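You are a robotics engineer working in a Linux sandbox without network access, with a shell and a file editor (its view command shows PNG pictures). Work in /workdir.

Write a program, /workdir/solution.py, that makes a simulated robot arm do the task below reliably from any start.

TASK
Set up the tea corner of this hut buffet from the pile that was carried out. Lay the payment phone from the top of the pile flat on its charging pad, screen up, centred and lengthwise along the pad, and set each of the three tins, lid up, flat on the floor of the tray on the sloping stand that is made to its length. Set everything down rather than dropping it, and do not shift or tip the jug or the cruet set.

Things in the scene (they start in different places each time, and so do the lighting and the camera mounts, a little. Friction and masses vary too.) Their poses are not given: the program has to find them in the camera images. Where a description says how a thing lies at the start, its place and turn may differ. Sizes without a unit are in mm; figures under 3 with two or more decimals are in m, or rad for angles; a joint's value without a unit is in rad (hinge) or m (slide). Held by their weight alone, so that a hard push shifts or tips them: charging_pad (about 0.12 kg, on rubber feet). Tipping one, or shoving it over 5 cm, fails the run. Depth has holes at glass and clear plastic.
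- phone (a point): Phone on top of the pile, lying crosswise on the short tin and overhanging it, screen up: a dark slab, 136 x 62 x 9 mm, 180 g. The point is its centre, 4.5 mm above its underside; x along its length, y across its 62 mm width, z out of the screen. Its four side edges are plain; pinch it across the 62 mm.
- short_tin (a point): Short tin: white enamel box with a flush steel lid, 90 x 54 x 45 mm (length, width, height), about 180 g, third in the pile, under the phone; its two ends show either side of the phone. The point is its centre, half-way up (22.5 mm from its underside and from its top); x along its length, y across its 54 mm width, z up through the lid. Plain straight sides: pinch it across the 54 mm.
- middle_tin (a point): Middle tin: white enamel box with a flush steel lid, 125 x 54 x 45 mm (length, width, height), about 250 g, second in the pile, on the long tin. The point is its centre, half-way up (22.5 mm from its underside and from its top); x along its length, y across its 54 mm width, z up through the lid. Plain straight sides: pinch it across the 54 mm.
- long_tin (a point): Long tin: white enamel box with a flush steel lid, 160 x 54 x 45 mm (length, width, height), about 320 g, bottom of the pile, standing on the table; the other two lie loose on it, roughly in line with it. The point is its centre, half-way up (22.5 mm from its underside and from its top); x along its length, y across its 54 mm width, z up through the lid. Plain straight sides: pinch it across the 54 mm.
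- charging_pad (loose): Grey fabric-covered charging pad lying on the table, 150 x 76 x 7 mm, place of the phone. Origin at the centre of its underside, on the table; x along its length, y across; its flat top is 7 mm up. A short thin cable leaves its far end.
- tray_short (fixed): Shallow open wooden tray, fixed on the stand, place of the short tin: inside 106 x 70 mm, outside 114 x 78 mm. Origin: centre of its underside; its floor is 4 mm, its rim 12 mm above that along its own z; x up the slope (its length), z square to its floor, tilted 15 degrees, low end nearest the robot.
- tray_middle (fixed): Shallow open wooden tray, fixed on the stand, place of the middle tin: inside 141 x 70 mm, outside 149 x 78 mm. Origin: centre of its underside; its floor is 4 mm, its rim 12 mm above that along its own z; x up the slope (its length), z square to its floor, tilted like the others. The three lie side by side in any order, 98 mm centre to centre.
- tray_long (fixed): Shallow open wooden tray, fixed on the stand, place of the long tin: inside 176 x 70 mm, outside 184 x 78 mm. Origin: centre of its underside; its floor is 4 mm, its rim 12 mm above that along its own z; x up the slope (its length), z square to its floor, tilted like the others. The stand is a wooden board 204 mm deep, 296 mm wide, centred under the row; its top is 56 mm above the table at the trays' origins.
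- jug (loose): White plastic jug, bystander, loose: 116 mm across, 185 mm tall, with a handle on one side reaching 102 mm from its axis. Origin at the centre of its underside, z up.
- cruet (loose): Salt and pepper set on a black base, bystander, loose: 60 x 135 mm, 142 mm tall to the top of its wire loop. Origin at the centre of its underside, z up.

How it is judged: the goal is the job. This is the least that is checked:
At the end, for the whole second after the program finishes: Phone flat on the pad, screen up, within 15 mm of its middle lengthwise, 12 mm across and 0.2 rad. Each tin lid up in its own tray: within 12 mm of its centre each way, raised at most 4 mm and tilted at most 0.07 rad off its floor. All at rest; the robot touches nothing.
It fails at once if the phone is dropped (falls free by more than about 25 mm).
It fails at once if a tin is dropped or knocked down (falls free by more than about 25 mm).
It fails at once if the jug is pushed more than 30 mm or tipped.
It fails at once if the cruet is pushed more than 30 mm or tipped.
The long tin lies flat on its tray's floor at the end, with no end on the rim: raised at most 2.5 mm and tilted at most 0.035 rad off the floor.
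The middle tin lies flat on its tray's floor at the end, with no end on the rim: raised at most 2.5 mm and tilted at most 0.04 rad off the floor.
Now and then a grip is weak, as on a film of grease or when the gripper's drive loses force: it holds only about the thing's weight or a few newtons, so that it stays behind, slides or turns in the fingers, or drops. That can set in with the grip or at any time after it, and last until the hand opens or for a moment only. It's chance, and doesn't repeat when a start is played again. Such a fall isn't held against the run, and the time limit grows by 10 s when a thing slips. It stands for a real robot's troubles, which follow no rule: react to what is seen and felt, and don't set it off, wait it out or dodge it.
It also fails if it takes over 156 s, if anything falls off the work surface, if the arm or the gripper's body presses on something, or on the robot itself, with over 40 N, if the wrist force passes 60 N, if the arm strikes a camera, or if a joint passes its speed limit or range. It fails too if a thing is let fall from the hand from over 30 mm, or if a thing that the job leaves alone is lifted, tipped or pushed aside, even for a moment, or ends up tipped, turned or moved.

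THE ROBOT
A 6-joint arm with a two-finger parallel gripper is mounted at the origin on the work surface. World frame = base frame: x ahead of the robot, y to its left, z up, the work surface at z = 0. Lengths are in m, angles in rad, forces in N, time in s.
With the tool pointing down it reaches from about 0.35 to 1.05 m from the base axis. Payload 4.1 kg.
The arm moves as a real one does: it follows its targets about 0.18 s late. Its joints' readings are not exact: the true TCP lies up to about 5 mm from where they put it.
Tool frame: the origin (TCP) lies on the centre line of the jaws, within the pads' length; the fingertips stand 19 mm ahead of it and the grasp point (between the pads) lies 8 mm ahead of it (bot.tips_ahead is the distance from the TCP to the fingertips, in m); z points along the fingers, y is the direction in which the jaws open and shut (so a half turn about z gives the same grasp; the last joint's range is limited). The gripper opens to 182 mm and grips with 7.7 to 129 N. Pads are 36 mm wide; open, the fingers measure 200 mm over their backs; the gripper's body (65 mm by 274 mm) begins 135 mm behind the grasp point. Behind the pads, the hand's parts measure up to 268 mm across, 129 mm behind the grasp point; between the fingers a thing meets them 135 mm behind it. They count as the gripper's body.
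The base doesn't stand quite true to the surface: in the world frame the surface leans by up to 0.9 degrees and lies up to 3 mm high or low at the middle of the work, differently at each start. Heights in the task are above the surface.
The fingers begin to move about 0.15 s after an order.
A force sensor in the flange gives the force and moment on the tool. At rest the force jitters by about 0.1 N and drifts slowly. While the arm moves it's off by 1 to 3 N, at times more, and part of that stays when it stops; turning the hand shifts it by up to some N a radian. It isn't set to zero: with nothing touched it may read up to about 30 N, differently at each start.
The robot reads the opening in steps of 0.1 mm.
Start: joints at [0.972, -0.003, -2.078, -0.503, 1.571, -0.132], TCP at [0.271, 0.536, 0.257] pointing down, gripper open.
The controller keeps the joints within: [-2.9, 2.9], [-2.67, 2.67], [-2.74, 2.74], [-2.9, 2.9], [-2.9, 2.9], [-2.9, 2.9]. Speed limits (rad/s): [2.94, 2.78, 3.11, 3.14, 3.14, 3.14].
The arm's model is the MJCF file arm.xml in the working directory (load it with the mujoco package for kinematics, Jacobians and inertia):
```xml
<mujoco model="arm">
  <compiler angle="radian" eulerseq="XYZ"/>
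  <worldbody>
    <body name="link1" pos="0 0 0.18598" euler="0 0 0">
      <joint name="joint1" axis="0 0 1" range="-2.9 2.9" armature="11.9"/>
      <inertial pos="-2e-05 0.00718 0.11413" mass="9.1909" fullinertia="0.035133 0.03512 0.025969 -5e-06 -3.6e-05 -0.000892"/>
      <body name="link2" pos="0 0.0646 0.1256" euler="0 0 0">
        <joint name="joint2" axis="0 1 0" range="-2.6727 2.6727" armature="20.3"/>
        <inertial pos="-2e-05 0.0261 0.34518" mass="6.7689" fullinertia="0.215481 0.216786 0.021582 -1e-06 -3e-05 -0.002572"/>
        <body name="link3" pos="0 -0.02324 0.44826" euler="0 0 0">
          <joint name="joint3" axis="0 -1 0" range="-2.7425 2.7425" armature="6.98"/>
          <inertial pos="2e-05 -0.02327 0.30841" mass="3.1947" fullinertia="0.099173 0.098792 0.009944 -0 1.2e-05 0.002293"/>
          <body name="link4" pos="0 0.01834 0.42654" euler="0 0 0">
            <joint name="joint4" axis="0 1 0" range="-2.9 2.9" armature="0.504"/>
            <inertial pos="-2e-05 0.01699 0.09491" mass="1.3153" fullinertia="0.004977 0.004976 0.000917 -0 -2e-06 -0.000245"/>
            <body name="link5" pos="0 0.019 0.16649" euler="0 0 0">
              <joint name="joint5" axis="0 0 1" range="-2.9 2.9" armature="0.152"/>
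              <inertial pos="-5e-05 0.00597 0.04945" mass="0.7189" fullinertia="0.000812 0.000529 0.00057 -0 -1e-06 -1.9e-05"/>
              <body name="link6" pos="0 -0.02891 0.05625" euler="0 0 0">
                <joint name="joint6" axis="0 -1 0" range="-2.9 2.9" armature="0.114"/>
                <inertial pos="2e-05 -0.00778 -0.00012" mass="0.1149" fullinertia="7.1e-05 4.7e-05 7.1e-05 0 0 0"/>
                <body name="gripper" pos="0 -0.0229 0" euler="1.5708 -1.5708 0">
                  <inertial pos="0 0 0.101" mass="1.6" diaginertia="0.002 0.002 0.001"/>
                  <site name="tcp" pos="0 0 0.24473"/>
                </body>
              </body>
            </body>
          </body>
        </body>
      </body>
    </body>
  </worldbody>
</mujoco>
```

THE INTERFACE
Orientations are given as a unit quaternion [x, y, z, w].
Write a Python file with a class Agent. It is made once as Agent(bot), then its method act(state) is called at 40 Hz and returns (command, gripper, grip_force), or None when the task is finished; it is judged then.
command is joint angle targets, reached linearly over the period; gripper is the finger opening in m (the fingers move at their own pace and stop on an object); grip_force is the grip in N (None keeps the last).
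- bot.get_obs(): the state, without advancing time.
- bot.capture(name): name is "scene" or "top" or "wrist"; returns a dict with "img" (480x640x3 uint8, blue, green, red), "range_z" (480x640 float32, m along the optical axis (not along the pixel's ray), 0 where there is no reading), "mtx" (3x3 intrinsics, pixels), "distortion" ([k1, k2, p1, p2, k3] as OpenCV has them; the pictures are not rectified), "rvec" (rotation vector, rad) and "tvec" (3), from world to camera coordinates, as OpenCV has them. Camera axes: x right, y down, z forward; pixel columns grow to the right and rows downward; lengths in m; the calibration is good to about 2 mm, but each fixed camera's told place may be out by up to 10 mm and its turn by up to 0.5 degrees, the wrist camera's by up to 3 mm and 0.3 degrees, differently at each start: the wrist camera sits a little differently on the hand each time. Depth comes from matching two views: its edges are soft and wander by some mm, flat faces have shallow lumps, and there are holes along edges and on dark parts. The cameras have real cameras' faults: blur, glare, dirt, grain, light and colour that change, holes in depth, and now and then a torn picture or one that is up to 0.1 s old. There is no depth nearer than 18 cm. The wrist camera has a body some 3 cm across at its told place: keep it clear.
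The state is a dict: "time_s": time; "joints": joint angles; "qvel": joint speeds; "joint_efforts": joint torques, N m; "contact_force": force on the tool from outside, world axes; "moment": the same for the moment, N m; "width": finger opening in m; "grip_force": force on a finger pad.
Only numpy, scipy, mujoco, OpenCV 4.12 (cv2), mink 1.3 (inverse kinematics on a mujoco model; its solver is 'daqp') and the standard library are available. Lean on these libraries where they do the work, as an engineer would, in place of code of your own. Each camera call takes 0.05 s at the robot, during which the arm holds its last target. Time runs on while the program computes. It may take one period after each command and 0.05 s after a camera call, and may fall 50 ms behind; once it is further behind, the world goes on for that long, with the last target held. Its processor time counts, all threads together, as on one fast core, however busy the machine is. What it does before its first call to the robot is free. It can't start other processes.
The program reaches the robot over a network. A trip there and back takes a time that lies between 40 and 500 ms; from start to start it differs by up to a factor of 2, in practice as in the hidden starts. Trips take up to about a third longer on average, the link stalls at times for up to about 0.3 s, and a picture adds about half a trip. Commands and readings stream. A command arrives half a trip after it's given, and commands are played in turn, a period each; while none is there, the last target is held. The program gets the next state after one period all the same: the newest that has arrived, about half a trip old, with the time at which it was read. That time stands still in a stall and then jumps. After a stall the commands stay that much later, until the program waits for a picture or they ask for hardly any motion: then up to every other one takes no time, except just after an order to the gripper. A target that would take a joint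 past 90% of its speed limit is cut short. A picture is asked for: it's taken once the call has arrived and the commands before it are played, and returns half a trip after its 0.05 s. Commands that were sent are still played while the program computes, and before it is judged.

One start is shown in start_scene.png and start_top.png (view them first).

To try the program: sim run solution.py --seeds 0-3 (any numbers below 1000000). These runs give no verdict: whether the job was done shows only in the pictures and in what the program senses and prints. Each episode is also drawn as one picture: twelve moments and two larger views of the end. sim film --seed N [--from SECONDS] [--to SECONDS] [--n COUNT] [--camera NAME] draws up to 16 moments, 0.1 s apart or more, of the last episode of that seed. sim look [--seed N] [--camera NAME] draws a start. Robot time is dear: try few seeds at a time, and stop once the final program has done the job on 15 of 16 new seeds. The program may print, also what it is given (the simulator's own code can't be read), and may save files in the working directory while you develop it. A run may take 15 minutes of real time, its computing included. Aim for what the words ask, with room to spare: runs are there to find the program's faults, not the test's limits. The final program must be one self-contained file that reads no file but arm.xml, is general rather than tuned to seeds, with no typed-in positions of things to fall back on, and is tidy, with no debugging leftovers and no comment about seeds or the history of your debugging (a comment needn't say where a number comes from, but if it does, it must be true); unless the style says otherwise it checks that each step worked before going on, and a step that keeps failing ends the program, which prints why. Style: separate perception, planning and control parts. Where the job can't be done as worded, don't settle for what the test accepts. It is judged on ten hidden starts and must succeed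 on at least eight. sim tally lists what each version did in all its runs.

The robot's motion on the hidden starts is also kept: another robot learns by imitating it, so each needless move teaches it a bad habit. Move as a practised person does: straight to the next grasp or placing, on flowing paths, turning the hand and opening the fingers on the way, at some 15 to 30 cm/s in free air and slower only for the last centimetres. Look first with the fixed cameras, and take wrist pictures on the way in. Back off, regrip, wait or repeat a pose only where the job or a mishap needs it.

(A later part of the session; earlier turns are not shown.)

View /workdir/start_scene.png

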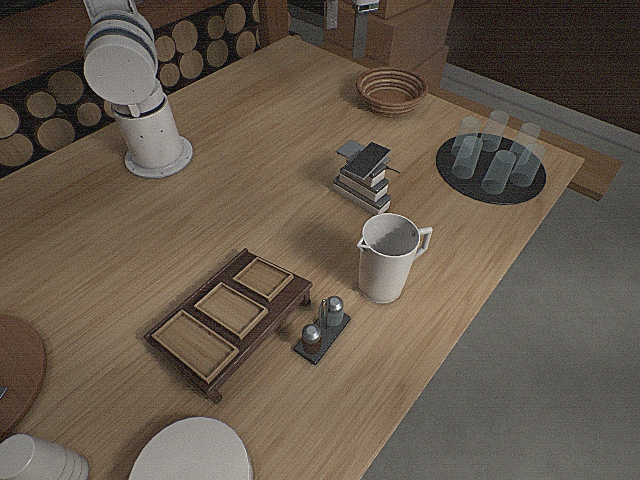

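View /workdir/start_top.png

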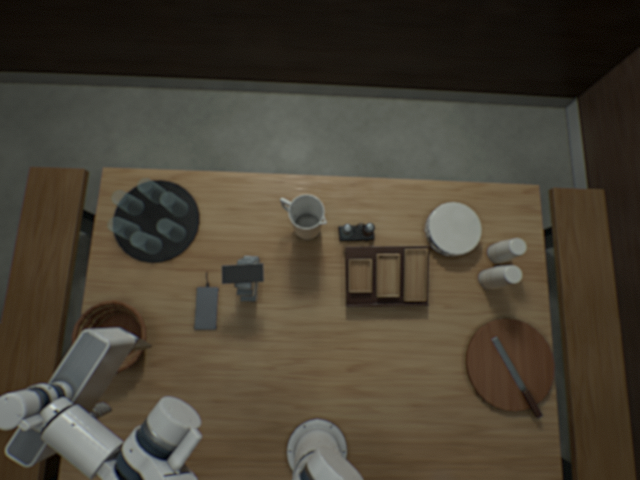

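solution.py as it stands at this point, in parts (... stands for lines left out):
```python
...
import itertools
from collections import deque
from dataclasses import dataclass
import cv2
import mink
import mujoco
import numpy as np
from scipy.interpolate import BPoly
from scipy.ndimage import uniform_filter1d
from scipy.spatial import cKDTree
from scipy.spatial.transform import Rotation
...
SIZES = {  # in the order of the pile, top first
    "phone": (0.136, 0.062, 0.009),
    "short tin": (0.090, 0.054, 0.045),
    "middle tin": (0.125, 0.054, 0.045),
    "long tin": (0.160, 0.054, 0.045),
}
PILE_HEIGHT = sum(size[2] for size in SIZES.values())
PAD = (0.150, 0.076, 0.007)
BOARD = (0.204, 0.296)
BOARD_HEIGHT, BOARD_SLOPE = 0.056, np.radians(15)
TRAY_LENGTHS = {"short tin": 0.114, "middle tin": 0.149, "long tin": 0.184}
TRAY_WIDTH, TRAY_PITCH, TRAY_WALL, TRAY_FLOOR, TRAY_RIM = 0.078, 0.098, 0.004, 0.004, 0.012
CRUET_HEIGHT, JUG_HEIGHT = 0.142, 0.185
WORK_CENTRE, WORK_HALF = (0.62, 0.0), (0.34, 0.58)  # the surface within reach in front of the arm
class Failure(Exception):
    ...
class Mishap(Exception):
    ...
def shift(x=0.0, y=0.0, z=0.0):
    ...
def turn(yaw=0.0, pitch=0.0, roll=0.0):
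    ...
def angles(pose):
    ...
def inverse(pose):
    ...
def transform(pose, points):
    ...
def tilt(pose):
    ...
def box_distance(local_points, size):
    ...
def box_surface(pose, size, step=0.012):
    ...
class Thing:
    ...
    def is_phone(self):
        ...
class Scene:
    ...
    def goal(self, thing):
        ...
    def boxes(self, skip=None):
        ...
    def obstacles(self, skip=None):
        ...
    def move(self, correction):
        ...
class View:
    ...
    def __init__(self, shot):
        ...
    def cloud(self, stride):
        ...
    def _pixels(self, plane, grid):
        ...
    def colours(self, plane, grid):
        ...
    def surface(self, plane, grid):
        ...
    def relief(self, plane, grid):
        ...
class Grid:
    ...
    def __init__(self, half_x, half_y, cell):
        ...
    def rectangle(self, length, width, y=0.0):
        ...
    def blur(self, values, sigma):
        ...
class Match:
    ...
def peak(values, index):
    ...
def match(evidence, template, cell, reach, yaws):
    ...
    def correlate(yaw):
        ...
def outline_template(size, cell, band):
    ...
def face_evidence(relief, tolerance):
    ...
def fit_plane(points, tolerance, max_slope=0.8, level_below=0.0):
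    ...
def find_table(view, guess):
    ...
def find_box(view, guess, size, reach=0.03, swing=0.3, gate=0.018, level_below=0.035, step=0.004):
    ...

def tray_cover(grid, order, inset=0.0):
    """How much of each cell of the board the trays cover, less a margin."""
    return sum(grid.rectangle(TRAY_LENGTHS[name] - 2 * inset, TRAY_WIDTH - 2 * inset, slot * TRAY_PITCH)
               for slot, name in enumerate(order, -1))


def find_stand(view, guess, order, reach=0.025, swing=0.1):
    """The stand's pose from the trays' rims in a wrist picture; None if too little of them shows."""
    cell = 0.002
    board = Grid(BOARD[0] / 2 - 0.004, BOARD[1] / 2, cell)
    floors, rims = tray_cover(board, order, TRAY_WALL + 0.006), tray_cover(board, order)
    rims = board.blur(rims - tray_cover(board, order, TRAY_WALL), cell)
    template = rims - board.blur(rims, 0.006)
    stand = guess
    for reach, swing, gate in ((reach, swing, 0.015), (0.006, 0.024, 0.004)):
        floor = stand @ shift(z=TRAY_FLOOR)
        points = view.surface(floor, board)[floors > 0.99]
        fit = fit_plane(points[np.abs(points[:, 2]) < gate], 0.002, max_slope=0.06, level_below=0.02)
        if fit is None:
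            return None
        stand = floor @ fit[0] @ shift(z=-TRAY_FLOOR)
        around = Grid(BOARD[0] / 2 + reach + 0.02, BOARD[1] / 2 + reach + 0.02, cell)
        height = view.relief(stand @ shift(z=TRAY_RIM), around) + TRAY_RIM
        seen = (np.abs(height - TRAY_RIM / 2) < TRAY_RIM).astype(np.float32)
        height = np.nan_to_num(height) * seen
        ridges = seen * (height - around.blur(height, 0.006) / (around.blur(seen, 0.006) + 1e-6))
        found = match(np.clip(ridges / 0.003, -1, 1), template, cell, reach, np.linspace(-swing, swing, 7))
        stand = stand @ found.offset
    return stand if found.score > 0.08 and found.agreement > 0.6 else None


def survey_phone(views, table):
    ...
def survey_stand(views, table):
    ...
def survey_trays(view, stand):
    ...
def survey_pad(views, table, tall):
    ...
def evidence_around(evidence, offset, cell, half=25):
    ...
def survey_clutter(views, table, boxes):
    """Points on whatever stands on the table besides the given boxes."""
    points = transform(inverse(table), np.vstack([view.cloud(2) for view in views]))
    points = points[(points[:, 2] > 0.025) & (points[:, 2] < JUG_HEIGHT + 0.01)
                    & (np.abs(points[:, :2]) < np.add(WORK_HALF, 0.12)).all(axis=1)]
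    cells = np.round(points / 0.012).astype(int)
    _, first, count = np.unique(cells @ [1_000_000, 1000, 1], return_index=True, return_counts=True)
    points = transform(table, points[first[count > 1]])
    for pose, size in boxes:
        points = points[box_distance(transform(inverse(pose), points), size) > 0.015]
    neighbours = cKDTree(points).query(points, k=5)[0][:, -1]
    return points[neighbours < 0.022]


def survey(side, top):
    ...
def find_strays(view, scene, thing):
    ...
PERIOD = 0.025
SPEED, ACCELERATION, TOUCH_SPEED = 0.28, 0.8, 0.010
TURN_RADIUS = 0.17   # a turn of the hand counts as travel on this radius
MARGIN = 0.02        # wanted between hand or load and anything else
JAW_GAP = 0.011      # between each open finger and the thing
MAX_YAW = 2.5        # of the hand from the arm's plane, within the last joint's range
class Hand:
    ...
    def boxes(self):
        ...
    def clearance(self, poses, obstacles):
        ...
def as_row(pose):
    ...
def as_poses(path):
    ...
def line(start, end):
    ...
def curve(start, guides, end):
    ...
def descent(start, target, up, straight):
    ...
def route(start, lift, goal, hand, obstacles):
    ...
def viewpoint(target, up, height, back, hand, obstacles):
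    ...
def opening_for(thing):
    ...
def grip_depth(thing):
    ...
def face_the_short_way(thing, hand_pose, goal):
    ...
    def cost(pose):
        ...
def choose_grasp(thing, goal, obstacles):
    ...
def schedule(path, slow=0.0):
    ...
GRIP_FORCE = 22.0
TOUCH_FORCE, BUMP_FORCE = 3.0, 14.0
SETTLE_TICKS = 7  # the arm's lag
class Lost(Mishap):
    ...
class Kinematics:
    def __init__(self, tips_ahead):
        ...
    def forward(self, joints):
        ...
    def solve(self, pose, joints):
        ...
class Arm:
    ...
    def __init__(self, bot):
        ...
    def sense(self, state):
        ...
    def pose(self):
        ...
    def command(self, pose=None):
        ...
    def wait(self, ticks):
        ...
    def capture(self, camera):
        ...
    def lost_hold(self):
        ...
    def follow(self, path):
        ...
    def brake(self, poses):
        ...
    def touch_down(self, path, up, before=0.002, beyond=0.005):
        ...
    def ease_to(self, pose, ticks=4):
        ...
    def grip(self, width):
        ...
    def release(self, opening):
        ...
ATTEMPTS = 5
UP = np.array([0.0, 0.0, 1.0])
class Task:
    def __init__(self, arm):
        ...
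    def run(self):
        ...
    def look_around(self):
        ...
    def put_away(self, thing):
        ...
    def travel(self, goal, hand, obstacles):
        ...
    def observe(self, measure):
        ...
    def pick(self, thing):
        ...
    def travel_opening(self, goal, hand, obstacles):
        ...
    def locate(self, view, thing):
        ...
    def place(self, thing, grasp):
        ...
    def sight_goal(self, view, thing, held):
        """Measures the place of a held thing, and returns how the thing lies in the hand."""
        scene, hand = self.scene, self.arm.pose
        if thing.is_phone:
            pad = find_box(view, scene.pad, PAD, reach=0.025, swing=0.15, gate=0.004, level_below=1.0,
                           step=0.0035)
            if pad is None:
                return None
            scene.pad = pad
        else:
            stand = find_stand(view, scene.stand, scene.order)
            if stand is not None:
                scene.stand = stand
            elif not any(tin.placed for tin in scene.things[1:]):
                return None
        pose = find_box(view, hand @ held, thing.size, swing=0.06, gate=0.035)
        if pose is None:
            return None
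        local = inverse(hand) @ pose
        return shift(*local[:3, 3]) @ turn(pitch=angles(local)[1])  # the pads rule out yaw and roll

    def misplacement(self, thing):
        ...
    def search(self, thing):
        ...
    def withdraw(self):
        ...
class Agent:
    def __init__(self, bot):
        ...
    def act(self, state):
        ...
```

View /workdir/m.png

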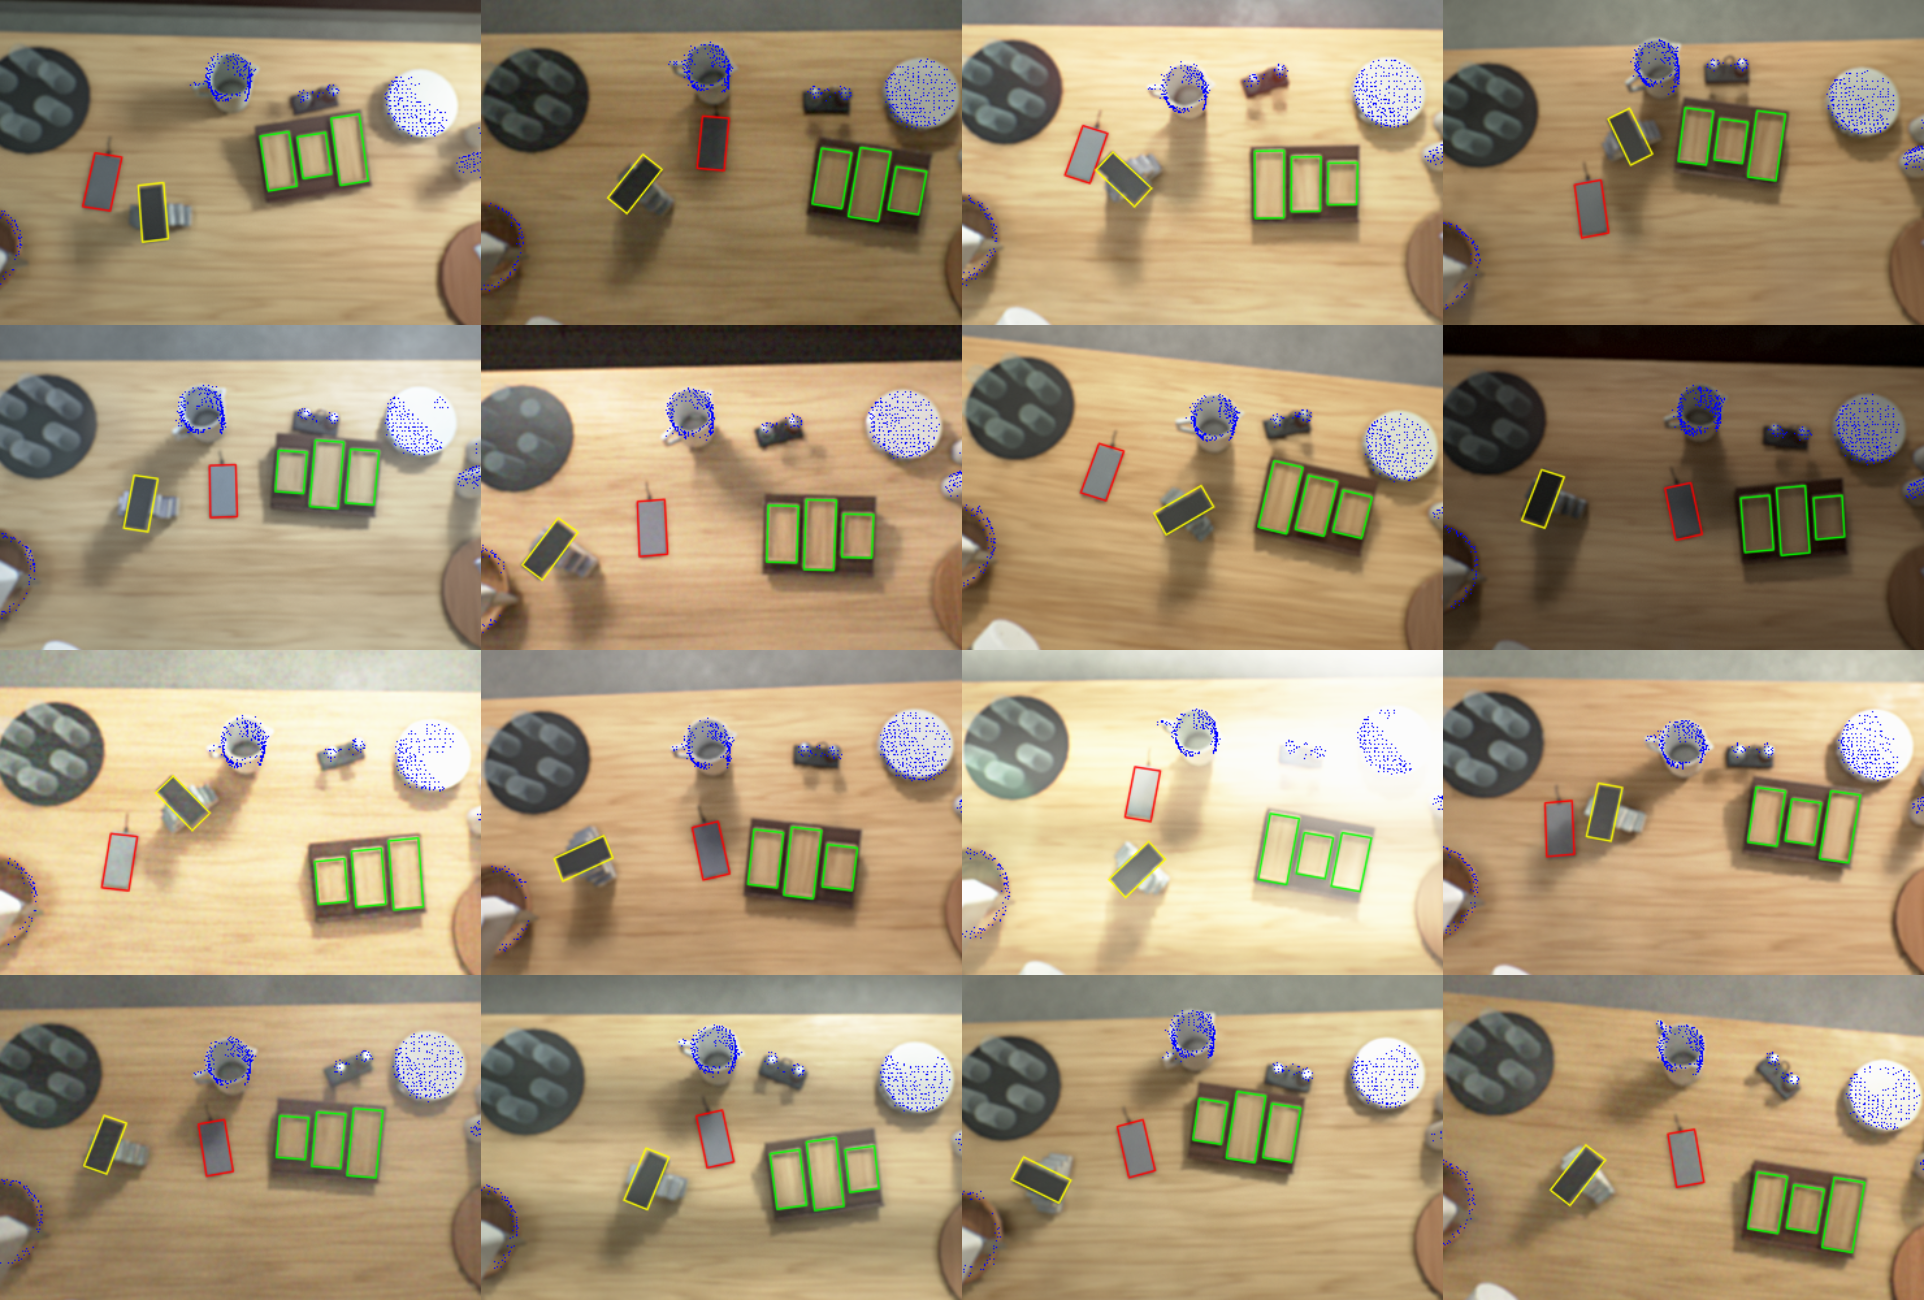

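```bash
cd /workdir; python - <<'E'
s=open('solution.py').read()
s=s.replace("""    _, first, count = np.unique(cells @ [1_000_000, 1000, 1], return_index=True, return_counts=True)
    points = transform(table, points[first[count > 1]])""","""    points = transform(table, points[np.unique(cells @ [1_000_000, 1000, 1], return_index=True)[1]])""")
s=s.replace("query(points, k=5)[0][:, -1]\n    return points[neighbours < 0.022]","query(points, k=4)[0][:, -1]\n    return points[neighbours < 0.02]")
open('solution.py','w').write(s)
E
cat > dbg_tail.py <<'E'

import pickle,sys,time,os
np.set_printoptions(precision=4,suppress=True,linewidth=200)
LOG=dict(t=[],shots=[],fits=[]); AG=[None]
def now(): return round(AG[0].arm.state['time_s'],2)
_m=match; LAST=[None]
def match(*a):
    LAST[0]=_m(*a); return LAST[0]
def wrap(name):
    f=globals()[name]
    def g(view,guess,size,*a,**k):
        LAST[0]=None; r=f(view,guess,size,*a,**k)
        d=None if r is None else as_row(inverse(guess)@r)*[1e3,1e3,1e3,1,1,1]
        if VERB or r is None: print(now(),name,sys._getframe(1).f_code.co_name,size[0],None if d is None else np.r_[d[:3].round(1),d[3:].round(3)],LAST[0] and (round(float(LAST[0].score),2),round(float(LAST[0].agreement),2)))
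        LOG['fits'].append((len(LOG['shots'])-1,name,guess,size,k,r,sys._getframe(1).f_code.co_name)); return r
    globals()[name]=g
VERB=os.path.exists('VERB')
wrap('find_box'); wrap('find_stand')
_td=Arm.touch_down
def td(s,*a,**k):
    r=yield from _td(s,*a,**k)
    if VERB or r is None: print(now(),'touch',r)
    return r
Arm.touch_down=td
_cg=choose_grasp
def choose_grasp(*a):
    r=_cg(*a)
    if tilt(r)>.01: print(now(),'lean',angles(r))
    return r
class B:
    def __init__(s,b): s.b=b; s.tips_ahead=b.tips_ahead; s.get_obs=b.get_obs
    def capture(s,n):
        c=s.b.capture(n); LOG['shots'].append((n,c,now())); return c
_A=Agent
class Agent(_A):
    def __init__(s,b): super().__init__(B(b)); AG[0]=s; s.k=None
    def act(s,st):
        if s.k is None: s.k=int(abs(st["contact_force"][0])*1e4); print('key',s.k)
        try: c=super().act(st)
        except Exception:
            import traceback; print(traceback.format_exc()); c=None
        LOG['t'].append((st,c,s.arm.target))
        if c is None:
            LOG['scene']=s.task.scene and {k:(v if k!='things' else [vars(t) for t in v]) for k,v in vars(s.task.scene).items()}
            pickle.dump(LOG,open(f'data/r_{s.k}.pkl','wb'))
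        return c
E
cat > go.sh <<'E'
cd /workdir; cat solution.py dbg_tail.py $2 > dbg.py; sim run dbg.py --seeds $1 > out.txt 2>&1; cat out.txt | grep -v "^    key\|^  printed"
grep -E "^seed [0-9]+:|^    key" out.txt | awk '/^seed/{s=$2; sub(":","",s)} /key/{print "mv data/r_" $2 ".pkl data/r" s ".pkl"}' | sh
E
touch VERB; bash go.sh 1-2
```

```text
seed 1: ran (8.62 s, 0.16 s of it while the program computed)
  peaks (forces smoothed over 0.04 s; joint_speed as a share of its limit): {'wrist_N': 55.18, 'joint_speed': 0.16}
    2.66 find_box locate 0.136 [-9.1    6.6    0.3   -0.006  0.     0.   ] (0.79, 0.98)
    2.66 find_box locate 0.136 [ 0.2   -0.    -0.4   -0.007  0.     0.   ] (0.79, 0.99)
    2.66 find_box locate 0.09 [ 1.     5.1   -0.2    0.015  0.    -0.   ] (0.25, 0.99)
    4.09 touch -0.0006835546282182015
    phone: the hand bumped into something
    phone: it slipped from the fingers
    phone: the hand bumped into something
    phone: the hand bumped into something
    phone: the hand bumped into something
    Giving up: phone: the hand bumped into something.
seed 2: ran (24.97 s, 0.17 s of it while the program computed)
  peaks (forces smoothed over 0.04 s; joint_speed as a share of its limit): {'wrist_N': 21.56, 'joint_speed': 0.33}
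    3.02 find_box locate 0.136 [ 5.6   -4.    -0.2   -0.021  0.     0.   ] (0.83, 0.98)
    3.02 find_box locate 0.136 [ 0.1   -0.1   -0.5   -0.019  0.     0.   ] (0.83, 0.98)
    3.02 find_box locate 0.09 [ 1.3   -1.9   -0.3   -0.044  0.     0.   ] (0.29, 0.99)
    4.51 touch -0.00016779731454882803
    phone: the hand bumped into something
    7.31 find_box locate 0.136 [ 0.    -0.5   -0.    -0.033  0.     0.   ] (0.82, 0.99)
    7.31 find_box locate 0.09 [ 4.1    1.6   -0.     0.021  0.     0.   ] (0.28, 0.99)
    8.71 touch -0.00012344233250926397
    phone: the hand bumped into something
    11.57 find_box locate 0.136 [ 2.4   -0.5    0.    -0.011  0.     0.   ] (0.84, 0.98)
    11.57 find_box locate 0.09 [0.3   1.7   0.    0.004 0.    0.   ] (0.28, 1.0)
    13.0 touch -0.00011094532069582355
    phone: the hand bumped into something
    15.85 find_box locate 0.136 [ 2.5   -0.5   -0.    -0.021  0.     0.   ] (0.85, 0.99)
    15.85 find_box locate 0.09 [-0.8    1.1   -0.     0.015  0.     0.   ] (0.27, 0.99)
    17.38 touch -0.00011316152025381897
    phone: the hand bumped into something
    20.56 find_box locate 0.136 [ 0.9   -0.     0.    -0.014  0.     0.   ] (0.84, 0.98)
    20.56 find_box locate 0.09 [-0.1    1.5   -0.1    0.016  0.     0.   ] (0.25, 0.98)
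    21.96 touch -0.00012044702425724315
    phone: the hand bumped into something
    Giving up: phone: the hand bumped into something.
seed 1 drawn, picture: /workdir/pics/film_18_1.png
seed 2 drawn, picture: /workdir/pics/film_18_2.png
2 run
```

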